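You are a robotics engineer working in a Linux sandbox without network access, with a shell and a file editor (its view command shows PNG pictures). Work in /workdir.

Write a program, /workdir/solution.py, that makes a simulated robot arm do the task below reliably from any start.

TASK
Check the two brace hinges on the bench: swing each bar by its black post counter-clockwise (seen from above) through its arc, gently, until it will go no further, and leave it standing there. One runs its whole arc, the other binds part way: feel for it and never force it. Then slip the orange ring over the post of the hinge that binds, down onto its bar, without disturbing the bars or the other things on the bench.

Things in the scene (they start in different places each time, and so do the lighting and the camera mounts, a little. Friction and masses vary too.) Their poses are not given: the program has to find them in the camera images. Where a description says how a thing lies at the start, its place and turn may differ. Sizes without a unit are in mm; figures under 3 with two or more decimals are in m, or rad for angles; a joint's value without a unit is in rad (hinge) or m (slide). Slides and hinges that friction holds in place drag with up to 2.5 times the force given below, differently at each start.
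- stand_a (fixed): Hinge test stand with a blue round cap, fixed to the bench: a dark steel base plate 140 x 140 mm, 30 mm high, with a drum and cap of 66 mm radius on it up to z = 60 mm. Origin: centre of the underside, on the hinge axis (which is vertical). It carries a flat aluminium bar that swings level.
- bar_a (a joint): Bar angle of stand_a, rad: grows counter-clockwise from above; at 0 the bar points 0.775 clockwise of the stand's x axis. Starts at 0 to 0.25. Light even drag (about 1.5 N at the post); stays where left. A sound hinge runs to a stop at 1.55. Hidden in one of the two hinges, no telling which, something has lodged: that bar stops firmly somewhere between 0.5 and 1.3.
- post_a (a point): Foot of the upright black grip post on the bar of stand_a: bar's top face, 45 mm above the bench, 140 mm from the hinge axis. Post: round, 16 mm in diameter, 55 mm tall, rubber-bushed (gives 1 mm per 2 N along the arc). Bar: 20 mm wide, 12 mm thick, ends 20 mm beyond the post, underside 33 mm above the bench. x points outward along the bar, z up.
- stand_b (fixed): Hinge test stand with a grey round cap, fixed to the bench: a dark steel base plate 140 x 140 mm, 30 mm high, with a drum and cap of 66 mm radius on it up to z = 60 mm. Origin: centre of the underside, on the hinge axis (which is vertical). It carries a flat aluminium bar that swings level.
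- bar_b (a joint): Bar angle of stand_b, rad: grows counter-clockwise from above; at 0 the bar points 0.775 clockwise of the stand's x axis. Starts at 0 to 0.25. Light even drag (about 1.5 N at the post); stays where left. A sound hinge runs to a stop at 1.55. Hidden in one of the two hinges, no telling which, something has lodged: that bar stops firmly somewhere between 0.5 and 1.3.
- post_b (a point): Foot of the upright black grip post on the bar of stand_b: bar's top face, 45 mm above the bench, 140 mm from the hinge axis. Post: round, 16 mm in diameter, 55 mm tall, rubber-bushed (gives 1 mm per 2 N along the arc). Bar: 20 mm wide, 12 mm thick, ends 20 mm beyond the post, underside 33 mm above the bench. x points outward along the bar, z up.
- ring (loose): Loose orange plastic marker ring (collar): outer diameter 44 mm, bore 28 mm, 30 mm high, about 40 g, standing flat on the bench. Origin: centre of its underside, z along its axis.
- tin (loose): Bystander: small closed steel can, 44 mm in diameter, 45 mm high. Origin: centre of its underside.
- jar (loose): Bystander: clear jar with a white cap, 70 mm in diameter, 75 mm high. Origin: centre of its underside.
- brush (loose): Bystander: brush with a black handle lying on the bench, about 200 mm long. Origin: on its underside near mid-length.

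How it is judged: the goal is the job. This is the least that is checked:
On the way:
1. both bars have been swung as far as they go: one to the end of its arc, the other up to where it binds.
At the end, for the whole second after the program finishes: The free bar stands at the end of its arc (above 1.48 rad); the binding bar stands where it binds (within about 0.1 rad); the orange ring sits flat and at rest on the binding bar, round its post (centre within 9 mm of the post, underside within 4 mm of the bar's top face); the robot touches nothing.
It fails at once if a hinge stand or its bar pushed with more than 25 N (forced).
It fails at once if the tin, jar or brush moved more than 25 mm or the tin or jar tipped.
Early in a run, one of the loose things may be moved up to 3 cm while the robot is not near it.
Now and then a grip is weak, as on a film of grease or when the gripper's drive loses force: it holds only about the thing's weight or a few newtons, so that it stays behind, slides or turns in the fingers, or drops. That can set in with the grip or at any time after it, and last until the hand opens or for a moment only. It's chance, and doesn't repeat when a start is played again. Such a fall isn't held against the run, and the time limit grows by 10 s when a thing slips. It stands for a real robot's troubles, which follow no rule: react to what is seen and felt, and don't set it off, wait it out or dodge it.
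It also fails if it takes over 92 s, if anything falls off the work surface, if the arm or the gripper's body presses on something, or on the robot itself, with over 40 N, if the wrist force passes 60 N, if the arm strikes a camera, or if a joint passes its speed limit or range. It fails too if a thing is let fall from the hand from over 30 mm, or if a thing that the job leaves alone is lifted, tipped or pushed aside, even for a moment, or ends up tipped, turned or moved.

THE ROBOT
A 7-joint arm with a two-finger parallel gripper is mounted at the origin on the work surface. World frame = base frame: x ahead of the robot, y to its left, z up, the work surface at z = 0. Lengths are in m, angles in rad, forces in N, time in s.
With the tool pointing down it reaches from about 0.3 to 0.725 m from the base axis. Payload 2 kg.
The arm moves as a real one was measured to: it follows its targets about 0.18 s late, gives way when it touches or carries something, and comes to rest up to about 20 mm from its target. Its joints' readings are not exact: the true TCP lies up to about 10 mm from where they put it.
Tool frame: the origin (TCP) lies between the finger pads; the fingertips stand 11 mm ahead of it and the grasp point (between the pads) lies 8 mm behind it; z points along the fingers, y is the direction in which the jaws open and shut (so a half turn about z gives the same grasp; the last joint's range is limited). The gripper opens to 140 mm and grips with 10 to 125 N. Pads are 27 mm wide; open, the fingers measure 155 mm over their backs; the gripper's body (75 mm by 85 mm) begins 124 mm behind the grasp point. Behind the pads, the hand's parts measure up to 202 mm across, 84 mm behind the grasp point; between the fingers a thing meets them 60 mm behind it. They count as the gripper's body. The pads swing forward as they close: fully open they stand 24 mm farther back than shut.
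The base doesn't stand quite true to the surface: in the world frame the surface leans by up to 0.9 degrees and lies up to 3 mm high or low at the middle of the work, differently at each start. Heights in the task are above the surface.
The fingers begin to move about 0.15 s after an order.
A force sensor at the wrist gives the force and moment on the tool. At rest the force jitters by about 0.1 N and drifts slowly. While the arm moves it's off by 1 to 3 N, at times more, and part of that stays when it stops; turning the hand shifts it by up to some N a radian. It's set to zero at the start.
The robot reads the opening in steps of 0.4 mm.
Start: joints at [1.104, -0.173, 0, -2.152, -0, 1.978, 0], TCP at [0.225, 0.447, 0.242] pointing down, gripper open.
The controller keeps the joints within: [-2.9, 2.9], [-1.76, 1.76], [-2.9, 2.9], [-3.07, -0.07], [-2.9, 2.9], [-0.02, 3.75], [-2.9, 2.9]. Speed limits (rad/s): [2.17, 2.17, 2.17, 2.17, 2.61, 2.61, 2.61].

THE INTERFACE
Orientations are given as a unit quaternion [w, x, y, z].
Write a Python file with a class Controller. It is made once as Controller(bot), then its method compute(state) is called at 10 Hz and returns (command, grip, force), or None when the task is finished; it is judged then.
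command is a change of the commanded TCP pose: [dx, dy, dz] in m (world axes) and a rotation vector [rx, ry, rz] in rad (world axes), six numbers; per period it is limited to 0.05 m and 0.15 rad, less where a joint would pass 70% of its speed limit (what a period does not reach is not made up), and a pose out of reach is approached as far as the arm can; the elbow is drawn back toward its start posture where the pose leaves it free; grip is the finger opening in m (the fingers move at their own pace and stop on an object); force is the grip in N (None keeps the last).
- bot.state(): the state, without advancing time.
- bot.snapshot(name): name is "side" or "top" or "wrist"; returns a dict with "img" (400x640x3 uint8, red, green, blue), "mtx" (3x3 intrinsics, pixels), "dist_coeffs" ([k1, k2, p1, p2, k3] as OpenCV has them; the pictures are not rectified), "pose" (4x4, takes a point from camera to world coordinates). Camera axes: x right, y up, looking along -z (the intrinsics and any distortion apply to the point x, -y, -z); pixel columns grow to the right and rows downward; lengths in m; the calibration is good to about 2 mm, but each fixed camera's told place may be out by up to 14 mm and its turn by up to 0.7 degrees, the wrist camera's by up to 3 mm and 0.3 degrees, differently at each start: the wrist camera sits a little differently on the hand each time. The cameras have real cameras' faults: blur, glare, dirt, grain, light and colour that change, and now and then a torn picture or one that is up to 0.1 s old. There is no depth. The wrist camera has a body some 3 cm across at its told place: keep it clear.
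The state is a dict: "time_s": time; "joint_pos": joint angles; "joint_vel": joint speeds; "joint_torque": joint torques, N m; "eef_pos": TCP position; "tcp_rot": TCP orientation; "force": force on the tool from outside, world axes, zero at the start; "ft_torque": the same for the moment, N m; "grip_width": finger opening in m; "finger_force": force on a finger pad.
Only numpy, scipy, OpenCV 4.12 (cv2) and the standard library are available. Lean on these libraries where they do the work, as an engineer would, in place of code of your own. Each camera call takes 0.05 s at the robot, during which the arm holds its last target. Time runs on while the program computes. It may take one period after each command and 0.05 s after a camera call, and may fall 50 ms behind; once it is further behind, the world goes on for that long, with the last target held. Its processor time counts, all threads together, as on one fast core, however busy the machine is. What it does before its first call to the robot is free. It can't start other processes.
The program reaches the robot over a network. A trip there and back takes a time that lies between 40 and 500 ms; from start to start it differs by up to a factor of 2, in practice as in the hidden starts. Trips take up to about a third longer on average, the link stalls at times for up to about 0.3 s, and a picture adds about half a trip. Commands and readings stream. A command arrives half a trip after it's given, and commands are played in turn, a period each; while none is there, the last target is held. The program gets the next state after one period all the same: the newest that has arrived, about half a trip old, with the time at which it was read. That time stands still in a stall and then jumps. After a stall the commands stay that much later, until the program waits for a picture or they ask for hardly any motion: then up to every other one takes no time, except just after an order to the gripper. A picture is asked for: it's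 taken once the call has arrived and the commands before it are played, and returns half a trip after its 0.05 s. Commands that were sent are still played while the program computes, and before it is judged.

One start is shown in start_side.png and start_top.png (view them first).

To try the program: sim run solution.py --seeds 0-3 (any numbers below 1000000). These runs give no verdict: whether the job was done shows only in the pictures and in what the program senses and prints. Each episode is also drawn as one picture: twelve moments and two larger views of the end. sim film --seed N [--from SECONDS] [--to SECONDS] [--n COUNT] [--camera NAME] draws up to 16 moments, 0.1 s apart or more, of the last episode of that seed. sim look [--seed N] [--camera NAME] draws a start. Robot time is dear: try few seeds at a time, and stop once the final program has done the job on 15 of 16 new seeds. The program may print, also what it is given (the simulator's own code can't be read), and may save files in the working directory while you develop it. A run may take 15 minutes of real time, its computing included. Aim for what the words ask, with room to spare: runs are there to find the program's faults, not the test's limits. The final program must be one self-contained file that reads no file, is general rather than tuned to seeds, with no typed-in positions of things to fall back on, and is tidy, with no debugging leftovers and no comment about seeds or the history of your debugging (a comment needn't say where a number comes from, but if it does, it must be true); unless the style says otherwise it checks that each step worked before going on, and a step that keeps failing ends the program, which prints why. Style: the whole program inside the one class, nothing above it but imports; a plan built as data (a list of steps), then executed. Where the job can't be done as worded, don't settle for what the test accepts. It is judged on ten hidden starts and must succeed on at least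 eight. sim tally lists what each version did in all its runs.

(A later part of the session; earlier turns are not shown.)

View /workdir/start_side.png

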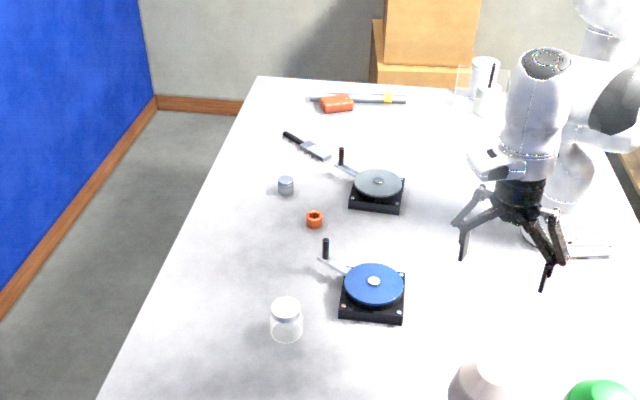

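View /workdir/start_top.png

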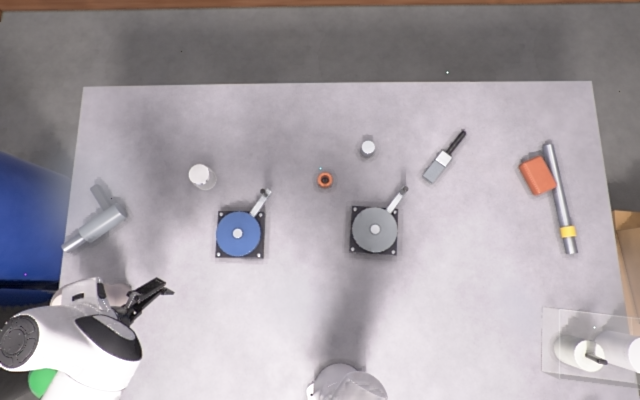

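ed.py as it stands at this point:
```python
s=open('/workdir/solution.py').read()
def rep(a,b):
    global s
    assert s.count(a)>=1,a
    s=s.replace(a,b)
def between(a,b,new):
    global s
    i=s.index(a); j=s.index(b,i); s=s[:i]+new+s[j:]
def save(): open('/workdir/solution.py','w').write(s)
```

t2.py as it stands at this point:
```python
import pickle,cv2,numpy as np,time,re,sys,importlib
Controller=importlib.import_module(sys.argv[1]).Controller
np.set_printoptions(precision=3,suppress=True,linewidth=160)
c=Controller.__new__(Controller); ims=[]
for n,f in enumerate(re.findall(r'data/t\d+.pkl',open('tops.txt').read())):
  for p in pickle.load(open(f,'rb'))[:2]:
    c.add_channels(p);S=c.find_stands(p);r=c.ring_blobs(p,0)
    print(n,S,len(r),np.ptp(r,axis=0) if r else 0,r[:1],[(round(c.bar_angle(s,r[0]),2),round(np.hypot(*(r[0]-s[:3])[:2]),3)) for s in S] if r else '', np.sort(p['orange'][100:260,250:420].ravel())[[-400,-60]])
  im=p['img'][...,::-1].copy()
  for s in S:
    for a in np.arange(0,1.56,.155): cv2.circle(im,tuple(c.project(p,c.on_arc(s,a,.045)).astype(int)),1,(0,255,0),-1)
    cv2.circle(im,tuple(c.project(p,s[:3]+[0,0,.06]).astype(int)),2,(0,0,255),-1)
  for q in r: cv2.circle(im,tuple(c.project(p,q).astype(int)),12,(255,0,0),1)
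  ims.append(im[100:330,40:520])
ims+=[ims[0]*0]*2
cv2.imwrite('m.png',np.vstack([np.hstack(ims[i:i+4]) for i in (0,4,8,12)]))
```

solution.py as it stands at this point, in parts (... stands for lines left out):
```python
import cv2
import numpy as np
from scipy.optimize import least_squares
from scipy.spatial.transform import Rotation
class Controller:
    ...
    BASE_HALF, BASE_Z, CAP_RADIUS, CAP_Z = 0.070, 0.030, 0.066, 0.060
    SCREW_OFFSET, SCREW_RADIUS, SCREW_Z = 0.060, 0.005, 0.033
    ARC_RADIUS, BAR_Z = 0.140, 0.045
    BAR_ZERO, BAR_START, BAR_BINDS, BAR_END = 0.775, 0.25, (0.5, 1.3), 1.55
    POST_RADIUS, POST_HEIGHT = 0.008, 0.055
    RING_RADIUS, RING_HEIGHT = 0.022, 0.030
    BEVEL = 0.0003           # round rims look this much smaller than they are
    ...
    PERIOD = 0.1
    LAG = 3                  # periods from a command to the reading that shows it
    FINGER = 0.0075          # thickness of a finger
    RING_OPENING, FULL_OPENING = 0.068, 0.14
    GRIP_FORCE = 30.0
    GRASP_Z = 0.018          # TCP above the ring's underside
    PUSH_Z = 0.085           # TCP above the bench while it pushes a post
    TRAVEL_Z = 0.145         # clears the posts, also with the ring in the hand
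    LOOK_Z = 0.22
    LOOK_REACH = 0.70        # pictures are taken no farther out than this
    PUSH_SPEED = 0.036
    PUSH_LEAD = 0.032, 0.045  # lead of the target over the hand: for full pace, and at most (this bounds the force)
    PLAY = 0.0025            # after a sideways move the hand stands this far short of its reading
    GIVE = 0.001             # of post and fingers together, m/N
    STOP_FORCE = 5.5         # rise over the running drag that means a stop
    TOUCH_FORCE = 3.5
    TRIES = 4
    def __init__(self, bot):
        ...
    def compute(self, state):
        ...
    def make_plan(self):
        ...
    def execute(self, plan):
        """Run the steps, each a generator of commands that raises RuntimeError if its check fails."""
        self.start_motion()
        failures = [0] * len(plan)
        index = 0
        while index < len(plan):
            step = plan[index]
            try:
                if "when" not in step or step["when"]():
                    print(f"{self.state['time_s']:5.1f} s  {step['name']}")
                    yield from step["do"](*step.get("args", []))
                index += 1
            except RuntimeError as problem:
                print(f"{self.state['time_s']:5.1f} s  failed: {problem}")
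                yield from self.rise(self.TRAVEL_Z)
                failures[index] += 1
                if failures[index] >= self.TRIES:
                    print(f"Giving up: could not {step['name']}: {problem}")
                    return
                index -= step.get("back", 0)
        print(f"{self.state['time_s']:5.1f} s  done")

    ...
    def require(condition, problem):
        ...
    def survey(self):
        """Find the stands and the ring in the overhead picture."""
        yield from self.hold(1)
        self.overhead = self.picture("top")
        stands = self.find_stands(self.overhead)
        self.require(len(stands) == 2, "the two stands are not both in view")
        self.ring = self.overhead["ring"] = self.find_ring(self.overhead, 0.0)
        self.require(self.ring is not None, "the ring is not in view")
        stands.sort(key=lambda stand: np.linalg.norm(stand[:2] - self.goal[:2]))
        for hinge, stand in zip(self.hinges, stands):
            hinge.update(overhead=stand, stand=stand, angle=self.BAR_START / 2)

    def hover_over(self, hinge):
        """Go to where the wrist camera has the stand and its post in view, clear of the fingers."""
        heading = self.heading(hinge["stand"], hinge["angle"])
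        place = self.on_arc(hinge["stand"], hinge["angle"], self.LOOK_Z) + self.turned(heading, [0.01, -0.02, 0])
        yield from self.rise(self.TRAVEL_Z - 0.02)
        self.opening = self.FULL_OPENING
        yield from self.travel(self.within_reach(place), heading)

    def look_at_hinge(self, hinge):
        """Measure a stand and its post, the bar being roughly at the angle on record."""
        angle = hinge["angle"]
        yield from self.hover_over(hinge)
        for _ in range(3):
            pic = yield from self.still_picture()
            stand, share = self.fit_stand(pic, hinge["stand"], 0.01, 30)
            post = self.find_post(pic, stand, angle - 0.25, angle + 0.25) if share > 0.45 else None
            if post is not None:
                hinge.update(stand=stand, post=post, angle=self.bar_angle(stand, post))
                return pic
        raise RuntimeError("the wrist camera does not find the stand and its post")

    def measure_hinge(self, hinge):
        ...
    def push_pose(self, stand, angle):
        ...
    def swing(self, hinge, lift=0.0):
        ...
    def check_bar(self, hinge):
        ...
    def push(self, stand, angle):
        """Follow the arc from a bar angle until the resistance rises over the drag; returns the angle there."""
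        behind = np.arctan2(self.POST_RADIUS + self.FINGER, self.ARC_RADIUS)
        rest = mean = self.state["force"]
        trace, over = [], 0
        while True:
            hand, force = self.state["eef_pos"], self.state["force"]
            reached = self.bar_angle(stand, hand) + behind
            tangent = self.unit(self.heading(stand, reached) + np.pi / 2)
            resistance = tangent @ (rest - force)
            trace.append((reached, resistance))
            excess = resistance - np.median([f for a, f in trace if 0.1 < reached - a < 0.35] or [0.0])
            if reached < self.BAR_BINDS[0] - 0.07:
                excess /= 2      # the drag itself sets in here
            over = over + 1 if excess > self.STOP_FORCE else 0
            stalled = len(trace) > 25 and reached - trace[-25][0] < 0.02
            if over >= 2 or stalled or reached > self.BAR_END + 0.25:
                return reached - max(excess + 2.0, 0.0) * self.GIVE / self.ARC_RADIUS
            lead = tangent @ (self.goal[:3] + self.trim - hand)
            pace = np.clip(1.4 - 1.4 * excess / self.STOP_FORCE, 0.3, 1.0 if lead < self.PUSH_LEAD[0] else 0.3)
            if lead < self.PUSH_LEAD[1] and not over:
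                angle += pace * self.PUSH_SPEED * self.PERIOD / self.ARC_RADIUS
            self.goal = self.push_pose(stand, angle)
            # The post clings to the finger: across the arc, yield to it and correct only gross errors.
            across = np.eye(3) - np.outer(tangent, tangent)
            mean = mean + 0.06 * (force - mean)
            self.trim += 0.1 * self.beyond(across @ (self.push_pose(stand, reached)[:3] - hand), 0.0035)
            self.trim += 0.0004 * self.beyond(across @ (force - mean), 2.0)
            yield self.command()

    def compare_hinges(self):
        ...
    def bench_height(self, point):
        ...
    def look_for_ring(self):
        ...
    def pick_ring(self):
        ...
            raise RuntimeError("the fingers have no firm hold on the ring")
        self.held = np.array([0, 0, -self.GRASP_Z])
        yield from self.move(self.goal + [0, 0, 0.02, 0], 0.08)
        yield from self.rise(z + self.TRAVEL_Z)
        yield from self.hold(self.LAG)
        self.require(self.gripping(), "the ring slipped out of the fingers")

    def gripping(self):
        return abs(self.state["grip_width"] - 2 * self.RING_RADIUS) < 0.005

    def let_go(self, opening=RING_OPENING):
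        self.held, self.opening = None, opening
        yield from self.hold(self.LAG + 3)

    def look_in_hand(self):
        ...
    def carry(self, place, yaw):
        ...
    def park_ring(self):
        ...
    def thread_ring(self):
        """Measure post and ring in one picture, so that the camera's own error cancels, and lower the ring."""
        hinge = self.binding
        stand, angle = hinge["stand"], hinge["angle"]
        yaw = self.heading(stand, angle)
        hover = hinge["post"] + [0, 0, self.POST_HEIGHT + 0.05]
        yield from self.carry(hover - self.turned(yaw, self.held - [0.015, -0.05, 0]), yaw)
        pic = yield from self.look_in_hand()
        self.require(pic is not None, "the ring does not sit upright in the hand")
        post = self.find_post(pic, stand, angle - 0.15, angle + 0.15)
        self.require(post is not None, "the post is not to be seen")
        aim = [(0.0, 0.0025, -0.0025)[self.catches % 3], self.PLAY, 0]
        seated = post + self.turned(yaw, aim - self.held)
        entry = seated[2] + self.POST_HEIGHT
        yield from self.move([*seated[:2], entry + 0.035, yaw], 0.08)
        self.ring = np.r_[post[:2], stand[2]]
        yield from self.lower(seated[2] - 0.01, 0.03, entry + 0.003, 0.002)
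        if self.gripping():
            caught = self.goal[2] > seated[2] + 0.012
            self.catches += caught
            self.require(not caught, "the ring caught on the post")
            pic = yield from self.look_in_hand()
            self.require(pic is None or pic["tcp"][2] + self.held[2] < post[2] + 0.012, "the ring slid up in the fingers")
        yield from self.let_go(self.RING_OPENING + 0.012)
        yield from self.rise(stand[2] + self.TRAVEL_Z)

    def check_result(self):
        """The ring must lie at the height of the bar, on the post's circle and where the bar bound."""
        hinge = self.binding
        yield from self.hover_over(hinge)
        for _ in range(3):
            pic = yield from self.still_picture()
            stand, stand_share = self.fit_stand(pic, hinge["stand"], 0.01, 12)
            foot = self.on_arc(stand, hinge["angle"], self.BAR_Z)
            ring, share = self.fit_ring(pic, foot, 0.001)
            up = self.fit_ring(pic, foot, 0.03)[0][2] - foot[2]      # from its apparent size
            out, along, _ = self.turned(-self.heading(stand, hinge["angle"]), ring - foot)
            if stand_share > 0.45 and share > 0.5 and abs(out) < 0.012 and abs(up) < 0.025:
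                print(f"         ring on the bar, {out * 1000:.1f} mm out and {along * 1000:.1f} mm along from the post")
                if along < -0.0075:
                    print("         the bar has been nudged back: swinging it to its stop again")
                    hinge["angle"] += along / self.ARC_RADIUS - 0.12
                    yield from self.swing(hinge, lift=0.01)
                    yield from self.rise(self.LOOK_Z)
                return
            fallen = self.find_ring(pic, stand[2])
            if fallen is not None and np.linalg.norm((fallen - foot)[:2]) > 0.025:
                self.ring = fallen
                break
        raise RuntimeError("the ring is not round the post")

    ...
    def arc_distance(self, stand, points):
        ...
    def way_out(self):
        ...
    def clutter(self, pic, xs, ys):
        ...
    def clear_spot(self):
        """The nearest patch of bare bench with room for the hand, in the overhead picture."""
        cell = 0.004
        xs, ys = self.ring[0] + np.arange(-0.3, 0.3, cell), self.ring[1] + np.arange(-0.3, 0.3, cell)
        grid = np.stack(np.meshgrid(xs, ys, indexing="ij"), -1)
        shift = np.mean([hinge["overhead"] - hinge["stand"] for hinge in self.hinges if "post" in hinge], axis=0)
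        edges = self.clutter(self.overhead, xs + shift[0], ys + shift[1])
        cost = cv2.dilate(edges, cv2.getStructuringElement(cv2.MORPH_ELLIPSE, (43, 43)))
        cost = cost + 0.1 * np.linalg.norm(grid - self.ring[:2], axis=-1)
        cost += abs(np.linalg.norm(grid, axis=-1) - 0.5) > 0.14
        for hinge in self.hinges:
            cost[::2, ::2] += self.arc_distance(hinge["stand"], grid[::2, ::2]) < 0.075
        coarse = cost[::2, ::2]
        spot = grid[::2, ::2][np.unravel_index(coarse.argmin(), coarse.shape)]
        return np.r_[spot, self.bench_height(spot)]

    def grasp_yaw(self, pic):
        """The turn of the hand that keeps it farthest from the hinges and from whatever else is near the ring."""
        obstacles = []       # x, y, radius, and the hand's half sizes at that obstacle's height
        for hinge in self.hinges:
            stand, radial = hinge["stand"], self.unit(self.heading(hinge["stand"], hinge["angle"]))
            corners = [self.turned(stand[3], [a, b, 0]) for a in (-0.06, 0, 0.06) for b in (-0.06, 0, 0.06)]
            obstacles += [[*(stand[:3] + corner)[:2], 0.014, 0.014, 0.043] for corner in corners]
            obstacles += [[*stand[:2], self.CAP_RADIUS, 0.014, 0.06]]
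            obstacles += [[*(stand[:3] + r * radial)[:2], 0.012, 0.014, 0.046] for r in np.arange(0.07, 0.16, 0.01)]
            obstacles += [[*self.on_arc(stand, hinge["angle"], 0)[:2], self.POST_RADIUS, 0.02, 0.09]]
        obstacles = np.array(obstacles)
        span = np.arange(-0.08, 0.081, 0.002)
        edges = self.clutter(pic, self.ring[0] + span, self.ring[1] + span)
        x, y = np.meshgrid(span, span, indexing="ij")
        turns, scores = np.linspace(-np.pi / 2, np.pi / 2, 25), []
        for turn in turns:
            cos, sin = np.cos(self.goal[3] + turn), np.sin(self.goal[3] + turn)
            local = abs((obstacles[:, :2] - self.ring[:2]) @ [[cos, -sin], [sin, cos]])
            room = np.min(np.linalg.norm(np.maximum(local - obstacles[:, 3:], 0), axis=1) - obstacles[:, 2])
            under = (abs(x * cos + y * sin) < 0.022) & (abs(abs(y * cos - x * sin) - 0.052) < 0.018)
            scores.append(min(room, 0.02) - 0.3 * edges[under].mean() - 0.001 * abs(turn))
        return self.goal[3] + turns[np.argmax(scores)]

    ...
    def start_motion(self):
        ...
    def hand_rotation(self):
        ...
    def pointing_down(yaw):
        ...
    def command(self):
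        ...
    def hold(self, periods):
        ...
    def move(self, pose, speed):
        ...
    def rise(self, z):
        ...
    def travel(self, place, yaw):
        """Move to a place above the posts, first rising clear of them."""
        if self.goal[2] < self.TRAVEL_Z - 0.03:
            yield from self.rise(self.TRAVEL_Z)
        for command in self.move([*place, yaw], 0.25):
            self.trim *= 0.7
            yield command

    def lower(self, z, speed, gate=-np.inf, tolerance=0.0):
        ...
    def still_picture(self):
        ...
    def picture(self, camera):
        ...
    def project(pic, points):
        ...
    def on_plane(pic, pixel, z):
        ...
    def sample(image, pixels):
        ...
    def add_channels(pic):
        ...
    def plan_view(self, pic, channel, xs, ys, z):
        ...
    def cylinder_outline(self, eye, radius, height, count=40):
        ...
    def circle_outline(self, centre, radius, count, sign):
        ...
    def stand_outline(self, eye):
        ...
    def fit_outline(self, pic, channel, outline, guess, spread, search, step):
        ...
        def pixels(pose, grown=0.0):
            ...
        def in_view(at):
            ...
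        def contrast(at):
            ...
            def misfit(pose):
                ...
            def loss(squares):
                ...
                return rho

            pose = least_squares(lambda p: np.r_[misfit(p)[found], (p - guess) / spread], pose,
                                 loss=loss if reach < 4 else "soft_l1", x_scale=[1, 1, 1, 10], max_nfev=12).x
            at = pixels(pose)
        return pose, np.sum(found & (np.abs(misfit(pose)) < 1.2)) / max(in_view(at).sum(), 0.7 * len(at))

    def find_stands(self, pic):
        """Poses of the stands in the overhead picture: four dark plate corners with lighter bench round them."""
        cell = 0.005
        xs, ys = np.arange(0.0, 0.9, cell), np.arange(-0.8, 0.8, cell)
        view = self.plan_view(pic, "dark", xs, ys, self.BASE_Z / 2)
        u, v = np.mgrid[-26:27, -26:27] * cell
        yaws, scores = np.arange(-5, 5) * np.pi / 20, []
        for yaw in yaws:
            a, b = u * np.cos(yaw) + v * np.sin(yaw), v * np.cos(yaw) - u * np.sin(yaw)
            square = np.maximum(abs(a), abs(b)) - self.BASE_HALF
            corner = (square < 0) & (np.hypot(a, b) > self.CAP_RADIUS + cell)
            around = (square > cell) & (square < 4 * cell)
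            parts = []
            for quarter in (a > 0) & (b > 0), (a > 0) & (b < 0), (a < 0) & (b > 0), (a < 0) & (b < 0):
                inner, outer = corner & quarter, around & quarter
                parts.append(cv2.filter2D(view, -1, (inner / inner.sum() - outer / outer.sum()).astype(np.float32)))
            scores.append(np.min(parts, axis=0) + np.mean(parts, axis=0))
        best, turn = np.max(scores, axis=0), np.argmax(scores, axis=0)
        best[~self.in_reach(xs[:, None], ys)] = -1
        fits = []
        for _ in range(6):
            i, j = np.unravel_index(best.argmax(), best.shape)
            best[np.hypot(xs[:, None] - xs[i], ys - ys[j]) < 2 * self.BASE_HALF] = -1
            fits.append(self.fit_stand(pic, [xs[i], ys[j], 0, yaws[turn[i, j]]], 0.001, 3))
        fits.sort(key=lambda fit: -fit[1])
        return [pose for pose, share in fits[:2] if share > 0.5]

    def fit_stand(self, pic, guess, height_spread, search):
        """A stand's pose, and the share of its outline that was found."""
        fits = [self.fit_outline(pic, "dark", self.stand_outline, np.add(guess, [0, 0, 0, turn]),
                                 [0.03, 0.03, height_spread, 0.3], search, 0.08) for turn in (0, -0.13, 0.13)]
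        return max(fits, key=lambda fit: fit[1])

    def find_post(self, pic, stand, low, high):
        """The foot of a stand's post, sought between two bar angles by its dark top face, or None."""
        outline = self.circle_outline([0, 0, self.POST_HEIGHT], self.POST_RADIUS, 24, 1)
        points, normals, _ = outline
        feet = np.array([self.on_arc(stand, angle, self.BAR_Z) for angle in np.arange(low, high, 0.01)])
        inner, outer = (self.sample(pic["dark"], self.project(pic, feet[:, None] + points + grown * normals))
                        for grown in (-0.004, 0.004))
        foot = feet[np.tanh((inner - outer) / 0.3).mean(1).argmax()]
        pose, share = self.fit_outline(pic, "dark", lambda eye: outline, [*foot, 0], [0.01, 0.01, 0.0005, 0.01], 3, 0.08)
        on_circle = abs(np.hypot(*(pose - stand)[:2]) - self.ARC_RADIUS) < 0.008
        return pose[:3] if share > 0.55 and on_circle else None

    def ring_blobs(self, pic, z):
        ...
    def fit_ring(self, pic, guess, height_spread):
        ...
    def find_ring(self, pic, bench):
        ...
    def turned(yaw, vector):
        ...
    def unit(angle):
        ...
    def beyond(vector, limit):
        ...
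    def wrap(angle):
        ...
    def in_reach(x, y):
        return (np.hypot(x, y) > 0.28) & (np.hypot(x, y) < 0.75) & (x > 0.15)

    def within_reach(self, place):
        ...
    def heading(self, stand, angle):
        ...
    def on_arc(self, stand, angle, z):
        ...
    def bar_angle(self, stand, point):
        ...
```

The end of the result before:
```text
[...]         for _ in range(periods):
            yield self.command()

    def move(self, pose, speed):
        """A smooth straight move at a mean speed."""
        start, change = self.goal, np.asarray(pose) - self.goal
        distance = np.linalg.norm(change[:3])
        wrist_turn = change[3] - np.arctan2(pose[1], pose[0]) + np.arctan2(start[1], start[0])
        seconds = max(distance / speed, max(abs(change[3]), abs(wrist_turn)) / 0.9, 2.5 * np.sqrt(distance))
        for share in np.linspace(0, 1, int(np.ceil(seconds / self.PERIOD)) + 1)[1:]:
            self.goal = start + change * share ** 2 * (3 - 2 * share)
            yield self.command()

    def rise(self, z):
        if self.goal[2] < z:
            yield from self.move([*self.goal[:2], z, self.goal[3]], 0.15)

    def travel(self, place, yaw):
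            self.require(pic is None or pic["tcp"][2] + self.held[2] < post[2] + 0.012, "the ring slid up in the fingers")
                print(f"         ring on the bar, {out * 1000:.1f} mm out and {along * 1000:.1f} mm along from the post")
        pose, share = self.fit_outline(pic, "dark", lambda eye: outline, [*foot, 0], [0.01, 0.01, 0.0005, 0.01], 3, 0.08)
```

```bash
cd /workdir; python3 - <<'E'
from ed import *
rep('''            over = over + 1 if excess > self.STOP_FORCE else 0
''','''            # Once the force has risen the target stands still, and the force must last.
            over = over + 1 if excess > self.STOP_FORCE * (0.75 if over else 1.0) else 0
''')
rep("if over >= 2 or stalled","if over >= 5 or stalled")
rep('''        yield from self.rise(self.TRAVEL_Z - 0.02)
''','''        yield from self.rise(self.TRAVEL_Z)
''')
rep('''        for _ in range(3):
            pic = yield from self.still_picture()
            stand, share = self.fit_stand(pic, hinge["stand"], 0.01, 30)
            post = self.find_post(pic, stand, angle - 0.25, angle + 0.25) if share > 0.45 else None
''','''        for span in [(angle - 0.25, angle + 0.25)] * 2 + [(-0.1, self.BAR_END + 0.1)]:
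            pic = yield from self.still_picture()
            stand, share = self.fit_stand(pic, hinge["stand"], 0.01, 30)
            post = self.find_post(pic, stand, *span) if share > 0.42 else None
''')
rep("stand_share > 0.45","stand_share > 0.42")
rep('''        self.ring = self.overhead["ring"] = self.find_ring(self.overhead, 0.0)
''','''        self.ring = self.overhead["ring"] = self.find_ring(self.overhead, 0.0)
        if self.ring is None:
            self.ring = self.find_ring(self.picture("side"), 0.0)
''')
rep("fits[:2] if share > 0.5]","fits[:2] if share > 0.45]")
rep('''            self.require(pic is None or pic["tcp"][2] + self.held[2] < post[2] + 0.012, "the ring slid up in the fingers")
''','''            slid = pic is not None and pic["tcp"][2] + self.held[2] > post[2] + 0.012
            self.require(not slid, "the ring slid up in the fingers")
''')
rep('''ring on the bar, {out * 1000:.1f} mm out and {along * 1000:.1f} mm along from the post''','''ring on the bar, off the post by {out * 1000:.1f} mm out, {along * 1000:.1f} along''')
rep('''        pose, share = self.fit_outline(pic, "dark", lambda eye: outline, [*foot, 0], [0.01, 0.01, 0.0005, 0.01], 3, 0.08)
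''','''        pose, share = self.fit_outline(pic, "dark", lambda eye: outline, [*foot, 0],
                                       [0.01, 0.01, 0.0005, 0.01], 3, 0.08)
''')
rep('''        for hinge in self.hinges:
            cost[::2, ::2] += self.arc_distance(hinge["stand"], grid[::2, ::2]) < 0.075
        coarse = cost[::2, ::2]
        spot = grid[::2, ::2][np.unravel_index(coarse.argmin(), coarse.shape)]
''','''        cost, grid = cost[::2, ::2], grid[::2, ::2]
        for hinge in self.hinges:
            cost += self.arc_distance(hinge["stand"], grid) < 0.075
        spot = grid[np.unravel_index(cost.argmin(), cost.shape)]
''')
rep('''    def gripping(self):
''','''    def gripping(self):
        """Whether the fingers stand as far apart as the ring is wide."""
''')
save()
E
for s in $(seq 100 139); do sim look --seed $s --camera top; done | sed 's/picture: //' > looks.txt
python3 - <<'E'
import pickle,numpy as np,cv2
from solution import Controller
np.set_printoptions(precision=2,suppress=True,linewidth=170)
top=pickle.load(open('data/s0.pkl','rb'))[1][0]; side=pickle.load(open('data/t213438437.pkl','rb'))[2]
c=Controller(None); f0=c.fit_stand; sh=[]
def f(*a): r=f0(*a); sh.append(r[1]); return r
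c.fit_stand=f
for n in open('looks.txt').read().split():
    p=dict(top);p['img']=cv2.imread(n)[...,::-1].copy();c.add_channels(p); sh.clear()
    S=c.find_stands(p); r=c.find_ring(p,0.)
    print(n[-12:],np.sort(sh)[::-1][:3],[s[[0,1,3]] for s in S],r, r is not None and round(c.fit_ring(p,r,.002)[1],2))
import re
print([ (lambda P:(lambda a,b: None if b is None else round(float(np.linalg.norm(a-b)),3))(c.find_ring(c.add_channels(P[0]),0.),c.find_ring(c.add_channels(P[2]),0.)))(pickle.load(open(f,'rb'))) for f in re.findall(r'data/t\d+.pkl',open('tops.txt').read())])
E
```

```text
/look_19.png [0.91 0.74 0.37] [array([ 0.42, -0.13,  0.2 ]), array([ 0.4 ,  0.27, -0.23])] [ 0.71 -0.06  0.  ] 1.0
/look_20.png [0.84 0.71 0.31] [array([ 0.48, -0.08, -0.1 ]), array([ 0.59,  0.28, -0.21])] [0.73 0.1  0.  ] 1.0
/look_21.png [0.65 0.35 0.31] [array([ 0.49,  0.11, -0.1 ])] [0.63 0.09 0.  ] 1.0
/look_22.png [0.82 0.77 0.33] [array([ 0.52, -0.3 ,  0.15]), array([0.47, 0.1 , 0.06])] [ 0.61 -0.07  0.  ] 1.0
/look_23.png [0.83 0.74 0.35] [array([ 0.62,  0.19, -0.24]), array([ 0.48, -0.28, -0.12])] [ 0.69 -0.01  0.  ] 1.0
/look_24.png [0.81 0.56 0.32] [array([ 0.42, -0.18, -0.05]), array([0.48, 0.27, 0.  ])] [ 0.71  0.05 -0.  ] 1.0
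/look_25.png [0.87 0.79 0.34] [array([ 0.46, -0.21, -0.1 ]), array([ 0.55,  0.09, -0.22])] [ 0.7  -0.16  0.  ] 1.0
/look_26.png [0.81 0.71 0.35] [array([ 0.4 , -0.24,  0.23]), array([0.42, 0.18, 0.11])] [ 0.62 -0.09  0.  ] 1.0
/look_27.png [0.85 0.6  0.27] [array([ 0.4 , -0.28,  0.1 ]), array([ 0.5 ,  0.15, -0.18])] [ 0.57 -0.    0.  ] 1.0
/look_28.png [0.87 0.74 0.34] [array([0.53, 0.28, 0.07]), array([ 0.57, -0.16, -0.03])] [0.62 0.04 0.  ] 1.0
/look_29.png [0.9  0.64 0.39] [array([0.49, 0.18, 0.06]), array([ 0.52, -0.18, -0.06])] [ 0.66 -0.06  0.  ] 1.0
/look_30.png [0.77 0.73 0.36] [array([0.37, 0.21, 0.15]), array([ 0.46, -0.18,  0.29])] [0.61 0.11 0.  ] 1.0
/look_31.png [0.89 0.8  0.38] [array([ 0.39, -0.22, -0.2 ]), array([ 0.43,  0.2 , -0.33])] [ 0.68  0.07 -0.  ] 1.0
/look_32.png [0.83 0.64 0.36] [array([ 0.45, -0.17, -0.27]), array([ 0.45,  0.17, -0.03])] [ 0.65 -0.04  0.  ] 1.0
/look_33.png [0.82 0.77 0.32] [array([ 0.42, -0.27,  0.05]), array([ 0.45,  0.1 , -0.04])] [0.75 0.05 0.  ] 1.0
/look_34.png [0.81 0.77 0.29] [array([ 0.4 , -0.23,  0.13]), array([ 0.49,  0.2 , -0.1 ])] [ 0.59 -0.17 -0.  ] 1.0
/look_35.png [0.82 0.55 0.25] [array([ 0.46, -0.17,  0.02]), array([0.43, 0.25, 0.21])] [ 0.68 -0.14  0.  ] 1.0
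/look_36.png [0.85 0.74 0.3 ] [array([ 0.46,  0.12, -0.08]), array([ 0.42, -0.26, -0.08])] [ 0.63 -0.12 -0.  ] 1.0
/look_37.png [0.84 0.8  0.3 ] [array([ 0.43, -0.15, -0.21]), array([0.5 , 0.3 , 0.15])] [ 0.6  -0.19  0.  ] 1.0
/look_38.png [0.79 0.7  0.28] [array([ 0.58,  0.26, -0.21]), array([ 0.55, -0.18, -0.36])] [0.63 0.05 0.  ] 1.0
/look_39.png [0.72 0.68 0.35] [array([0.46, 0.12, 0.14]), array([ 0.45, -0.24, -0.01])] [ 0.72 -0.08 -0.  ] 1.0
/look_40.png [0.85 0.74 0.38] [array([ 0.41, -0.19, -0.06]), array([0.42, 0.18, 0.04])] [ 0.63 -0.15  0.  ] 1.0
/look_41.png [0.89 0.6  0.4 ] [array([ 0.43, -0.19, -0.22]), array([ 0.44,  0.18, -0.16])] [ 0.6  -0.04  0.  ] 1.0
/look_42.png [0.74 0.72 0.25] [array([ 0.54,  0.18, -0.07]), array([ 0.49, -0.17, -0.15])] [ 0.68 -0.14 -0.  ] 1.0
/look_43.png [0.85 0.57 0.35] [array([ 0.44,  0.13, -0.12]), array([ 0.37, -0.24, -0.04])] [ 0.68 -0.06  0.  ] 1.0
/look_44.png [0.89 0.74 0.24] [array([ 0.46, -0.16,  0.19]), array([ 0.53,  0.22, -0.14])] [ 0.6  -0.16  0.  ] 1.0
/look_45.png [0.83 0.8  0.39] [array([ 0.43, -0.18,  0.2 ]), array([0.42, 0.26, 0.21])] None False
/look_46.png [0.81 0.73 0.29] [array([ 0.46, -0.22,  0.16]), array([0.42, 0.15, 0.21])] [ 0.66  0.02 -0.  ] 1.0
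/look_47.png [0.81 0.69 0.37] [array([0.55, 0.26, 0.15]), array([ 0.38, -0.27, -0.1 ])] [0.66 0.11 0.  ] 1.0
/look_48.png [0.93 0.67 0.35] [array([ 0.4 ,  0.19, -0.14]), array([ 0.41, -0.17,  0.1 ])] [ 0.57 -0.16 -0.  ] 1.0
/look_49.png [0.77 0.74 0.55] [array([ 0.44, -0.16, -0.08]), array([ 0.42,  0.21, -0.02])] [0.6  0.04 0.  ] 1.0
/look_50.png [0.86 0.85 0.33] [array([ 0.5 ,  0.14, -0.34]), array([ 0.39, -0.21, -0.12])] [ 0.68 -0.11  0.  ] 1.0
/look_51.png [0.77 0.69 0.33] [array([ 0.4 , -0.16,  0.2 ]), array([0.32, 0.24, 0.15])] [ 0.65 -0.17  0.  ] 1.0
/look_52.png [0.9  0.82 0.38] [array([ 0.36, -0.26,  0.05]), array([ 0.45,  0.14, -0.1 ])] [ 0.64 -0.1   0.  ] 1.0
/look_53.png [0.9  0.76 0.33] [array([0.45, 0.15, 0.15]), array([ 0.41, -0.23,  0.18])] [0.6  0.03 0.  ] 1.0
/look_54.png [0.92 0.9  0.4 ] [array([0.43, 0.17, 0.24]), array([ 0.4 , -0.23,  0.  ])] [ 0.63 -0.02  0.  ] 1.0
/look_55.png [0.86 0.76 0.3 ] [array([ 0.51, -0.13, -0.19]), array([ 0.45,  0.25, -0.09])] [ 0.72 -0.16  0.  ] 1.0
/look_56.png [0.8  0.76 0.38] [array([0.54, 0.17, 0.03]), array([ 0.49, -0.21, -0.1 ])] [ 0.61 -0.02 -0.  ] 1.0
/look_57.png [0.9  0.77 0.37] [array([0.45, 0.1 , 0.22]), array([ 0.48, -0.3 , -0.14])] [ 0.73 -0.01 -0.  ] 1.0
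/look_58.png [0.83 0.79 0.31] [array([ 0.44,  0.15, -0.23]), array([ 0.45, -0.19, -0.16])] [0.58 0.05 0.  ] 1.0
[0.027, 0.017, 0.025, 0.005, 0.017, 0.013, 0.004, None, 0.021, 0.045, 0.026, 0.035, None, 0.023]
```

```bash
cd /workdir; python3 -c "
import cv2,numpy as np
a=[cv2.resize(cv2.imread(f'pics/look_{i}.png')[70:330,100:500],None,fx=2,fy=2) for i in (21,45,24,49)]
cv2.imwrite('m.png',np.vstack([np.hstack(a[:2]),np.hstack(a[2:])]))"
```

View /workdir/m.png

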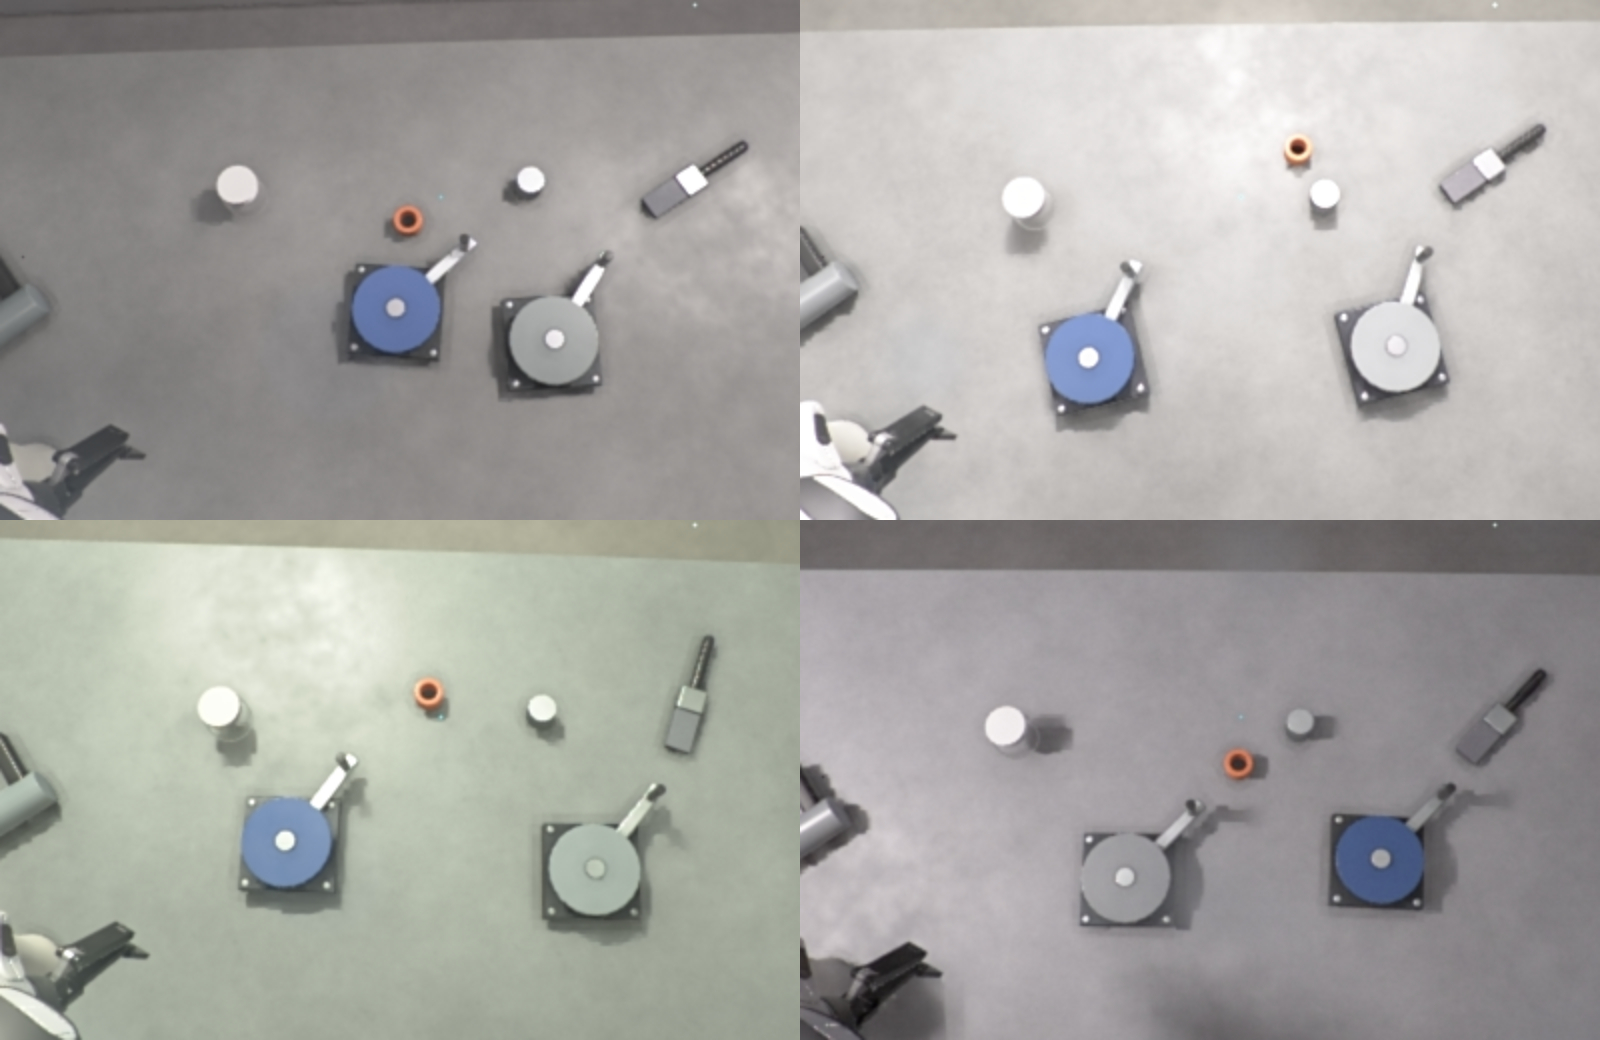

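```bash
cd /workdir; cat > toptest.py <<'E'
import pickle,numpy as np,cv2,re,time
np.set_printoptions(precision=3,suppress=True,linewidth=170)
top=pickle.load(open('data/s0.pkl','rb'))[1][0]
P=[dict(top,img=cv2.imread(n)[...,::-1].copy()) for n in open('looks.txt').read().split()]
P+=[pickle.load(open(f,'rb'))[0] for f in re.findall(r'data/t\d+.pkl',open('tops.txt').read())]
src=open('solution.py').read()
def test(name,*reps):
    s=src
    for a,b in reps:
        assert a in s,a; s=s.replace(a,b)
    g={}; exec(s,g); c=g['Controller'](None); f0=c.fit_stand; sh=[]; out=[]; t=time.time()
    def f(*a): r=f0(*a); sh.append((r[1],a[1],r[0])); return r
    c.fit_stand=f
    for k,p in enumerate(P):
        c.add_channels(p); sh.clear(); c.find_stands(p); out.append(np.sort([x[0] for x in sh])[::-1][:3])
        if k==2: print([(round(a,2),np.array(b),d) for a,b,d in sh[:3]])
    out=np.array(out); print(name,np.sort(out[:,1])[:6],np.sort(out[:,2])[-4:],(out[:,1]-out[:,2]).min(),(time.time()-t)/len(P))
test('base')
test('search6',("0.001, 3))","0.001, 6))"))
test('search7.5+5starts',("0.001, 3))","0.001, 7.5))"),("(0, -0.13, 0.13)","(0, -0.12, 0.12, -0.24, 0.24)"))
E
python3 toptest.py
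```

```text
[(np.float64(0.35), array([ 0.24 ,  0.67 ,  0.   , -0.628]), array([ 0.246,  0.661,  0.   , -0.624])), (np.float64(0.31), array([ 0.46 , -0.005,  0.   , -0.314]), array([ 0.459,  0.   , -0.   , -0.333])), (np.float64(0.65), array([0.49 , 0.135, 0.   , 0.   ]), array([ 0.492,  0.107, -0.   , -0.1  ]))]
base [0.355 0.548 0.565 0.573 0.597 0.597] [0.395 0.419 0.419 0.548] 0.04032258064516131 0.4440339273876614
[(np.float64(0.35), array([ 0.24 ,  0.67 ,  0.   , -0.628]), array([ 0.246,  0.661,  0.   , -0.624])), (np.float64(0.3), array([ 0.46 , -0.005,  0.   , -0.314]), array([ 0.458,  0.001, -0.   , -0.332])), (np.float64(0.71), array([0.49 , 0.135, 0.   , 0.   ]), array([ 0.491,  0.107, -0.   , -0.1  ]))]
search6 [0.355 0.548 0.565 0.573 0.597 0.597] [0.395 0.419 0.419 0.548] 0.04838709677419356 0.46843571133083767
[(np.float64(0.35), array([ 0.24 ,  0.67 ,  0.   , -0.628]), array([ 0.246,  0.661,  0.   , -0.624])), (np.float64(0.36), array([ 0.46 , -0.005,  0.   , -0.314]), array([ 0.459,  0.   , -0.   , -0.344])), (np.float64(0.65), array([0.49 , 0.135, 0.   , 0.   ]), array([ 0.491,  0.108, -0.   , -0.096]))]
search7.5+5starts [0.363 0.548 0.565 0.573 0.597 0.605] [0.427 0.435 0.452 0.556] 0.008064516129032251 0.6881397741812246
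```

```bash
cd /workdir; python3 - <<'E'
from ed import *
between("    def find_stands","    def fit_stand",'''    def find_stands(self, pic):
        """Poses of the stands in the overhead picture: discs of the cap's size whose whole outline fits."""
        cell = 0.003
        xs, ys = np.arange(0.05, 0.85, cell), np.arange(-0.8, 0.8, cell)
        slope_x, slope_y = np.gradient(self.plan_view(pic, "dark", xs, ys, self.CAP_Z))
        # Doubling the angles makes an edge count alike whichever of its sides is the lighter.
        edges = (slope_x + 1j * slope_y) ** 2 / (slope_x ** 2 + slope_y ** 2 + 0.03 ** 2)
        u, v = np.mgrid[-25:26, -25:26] * cell
        rim = np.exp(-((np.hypot(u, v) - self.CAP_RADIUS) / cell) ** 2 + 2j * np.arctan2(v, u))
        score = sum(cv2.filter2D(part(edges).astype(np.float32), -1, part(rim).astype(np.float32))
                    for part in (np.real, np.imag))
        score[~self.in_reach(xs[:, None], ys)] = 0
        fits = []
        for _ in range(3):
            i, j = np.unravel_index(score.argmax(), score.shape)
            print('S',score[i,j]/abs(rim).sum())
            score[np.hypot(xs[:, None] - xs[i], ys - ys[j]) < 2 * self.BASE_HALF] = 0
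            fits.append(self.fit_stand(pic, [xs[i], ys[j], 0, 0], 0.001, 1.5, np.linspace(-0.6, 0.6, 9)))
        fits.sort(key=lambda fit: -fit[1])
        return [pose for pose, share in fits[:2] if share > 0.45]

''')
rep("def fit_stand(self, pic, guess, height_spread, search):","def fit_stand(self, pic, guess, height_spread, search, turns=(0, -0.13, 0.13)):")
rep("for turn in (0, -0.13, 0.13)]","for turn in turns]")
rep('''"""A stand's pose, and the share of its outline that was found."""''','''"""A stand's pose, the best from several turns of the guess, and the share of its outline found."""''')
rep("(np.hypot(x, y) < 0.75)","(np.hypot(x, y) < 0.79)")
save()
E
sed -i '/^test(.search/d' toptest.py; python3 toptest.py > o.txt; grep -v '^S' o.txt; python3 -c "
import numpy as np
s=np.array([float(l.split()[1]) for l in open('o.txt') if l[0]=='S']).reshape(-1,3); print(np.sort(s[:,1])[:5],np.sort(s[:,2])[-5:])"; sed -i "/print('S'/d" solution.py
```

```text
[(np.float64(0.73), array([ 0.437, -0.119,  0.   ,  0.   ]), array([ 0.436, -0.119, -0.   ,  0.022])), (np.float64(0.69), array([0.494, 0.103, 0.   , 0.   ]), array([ 0.492,  0.107, -0.   , -0.085])), (np.float64(0.22), array([0.221, 0.487, 0.   , 0.   ]), array([0.216, 0.504, 0.   , 0.302]))]
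base [0.581 0.581 0.605 0.613 0.621 0.645] [0.5   0.508 0.516 0.54 ] 0.10483870967741937 0.4713921105420148
[0.40102184 0.42551219 0.50140508 0.50878717 0.51448976] [0.37763583 0.39062691 0.4145168  0.42672052 0.43569273]
```

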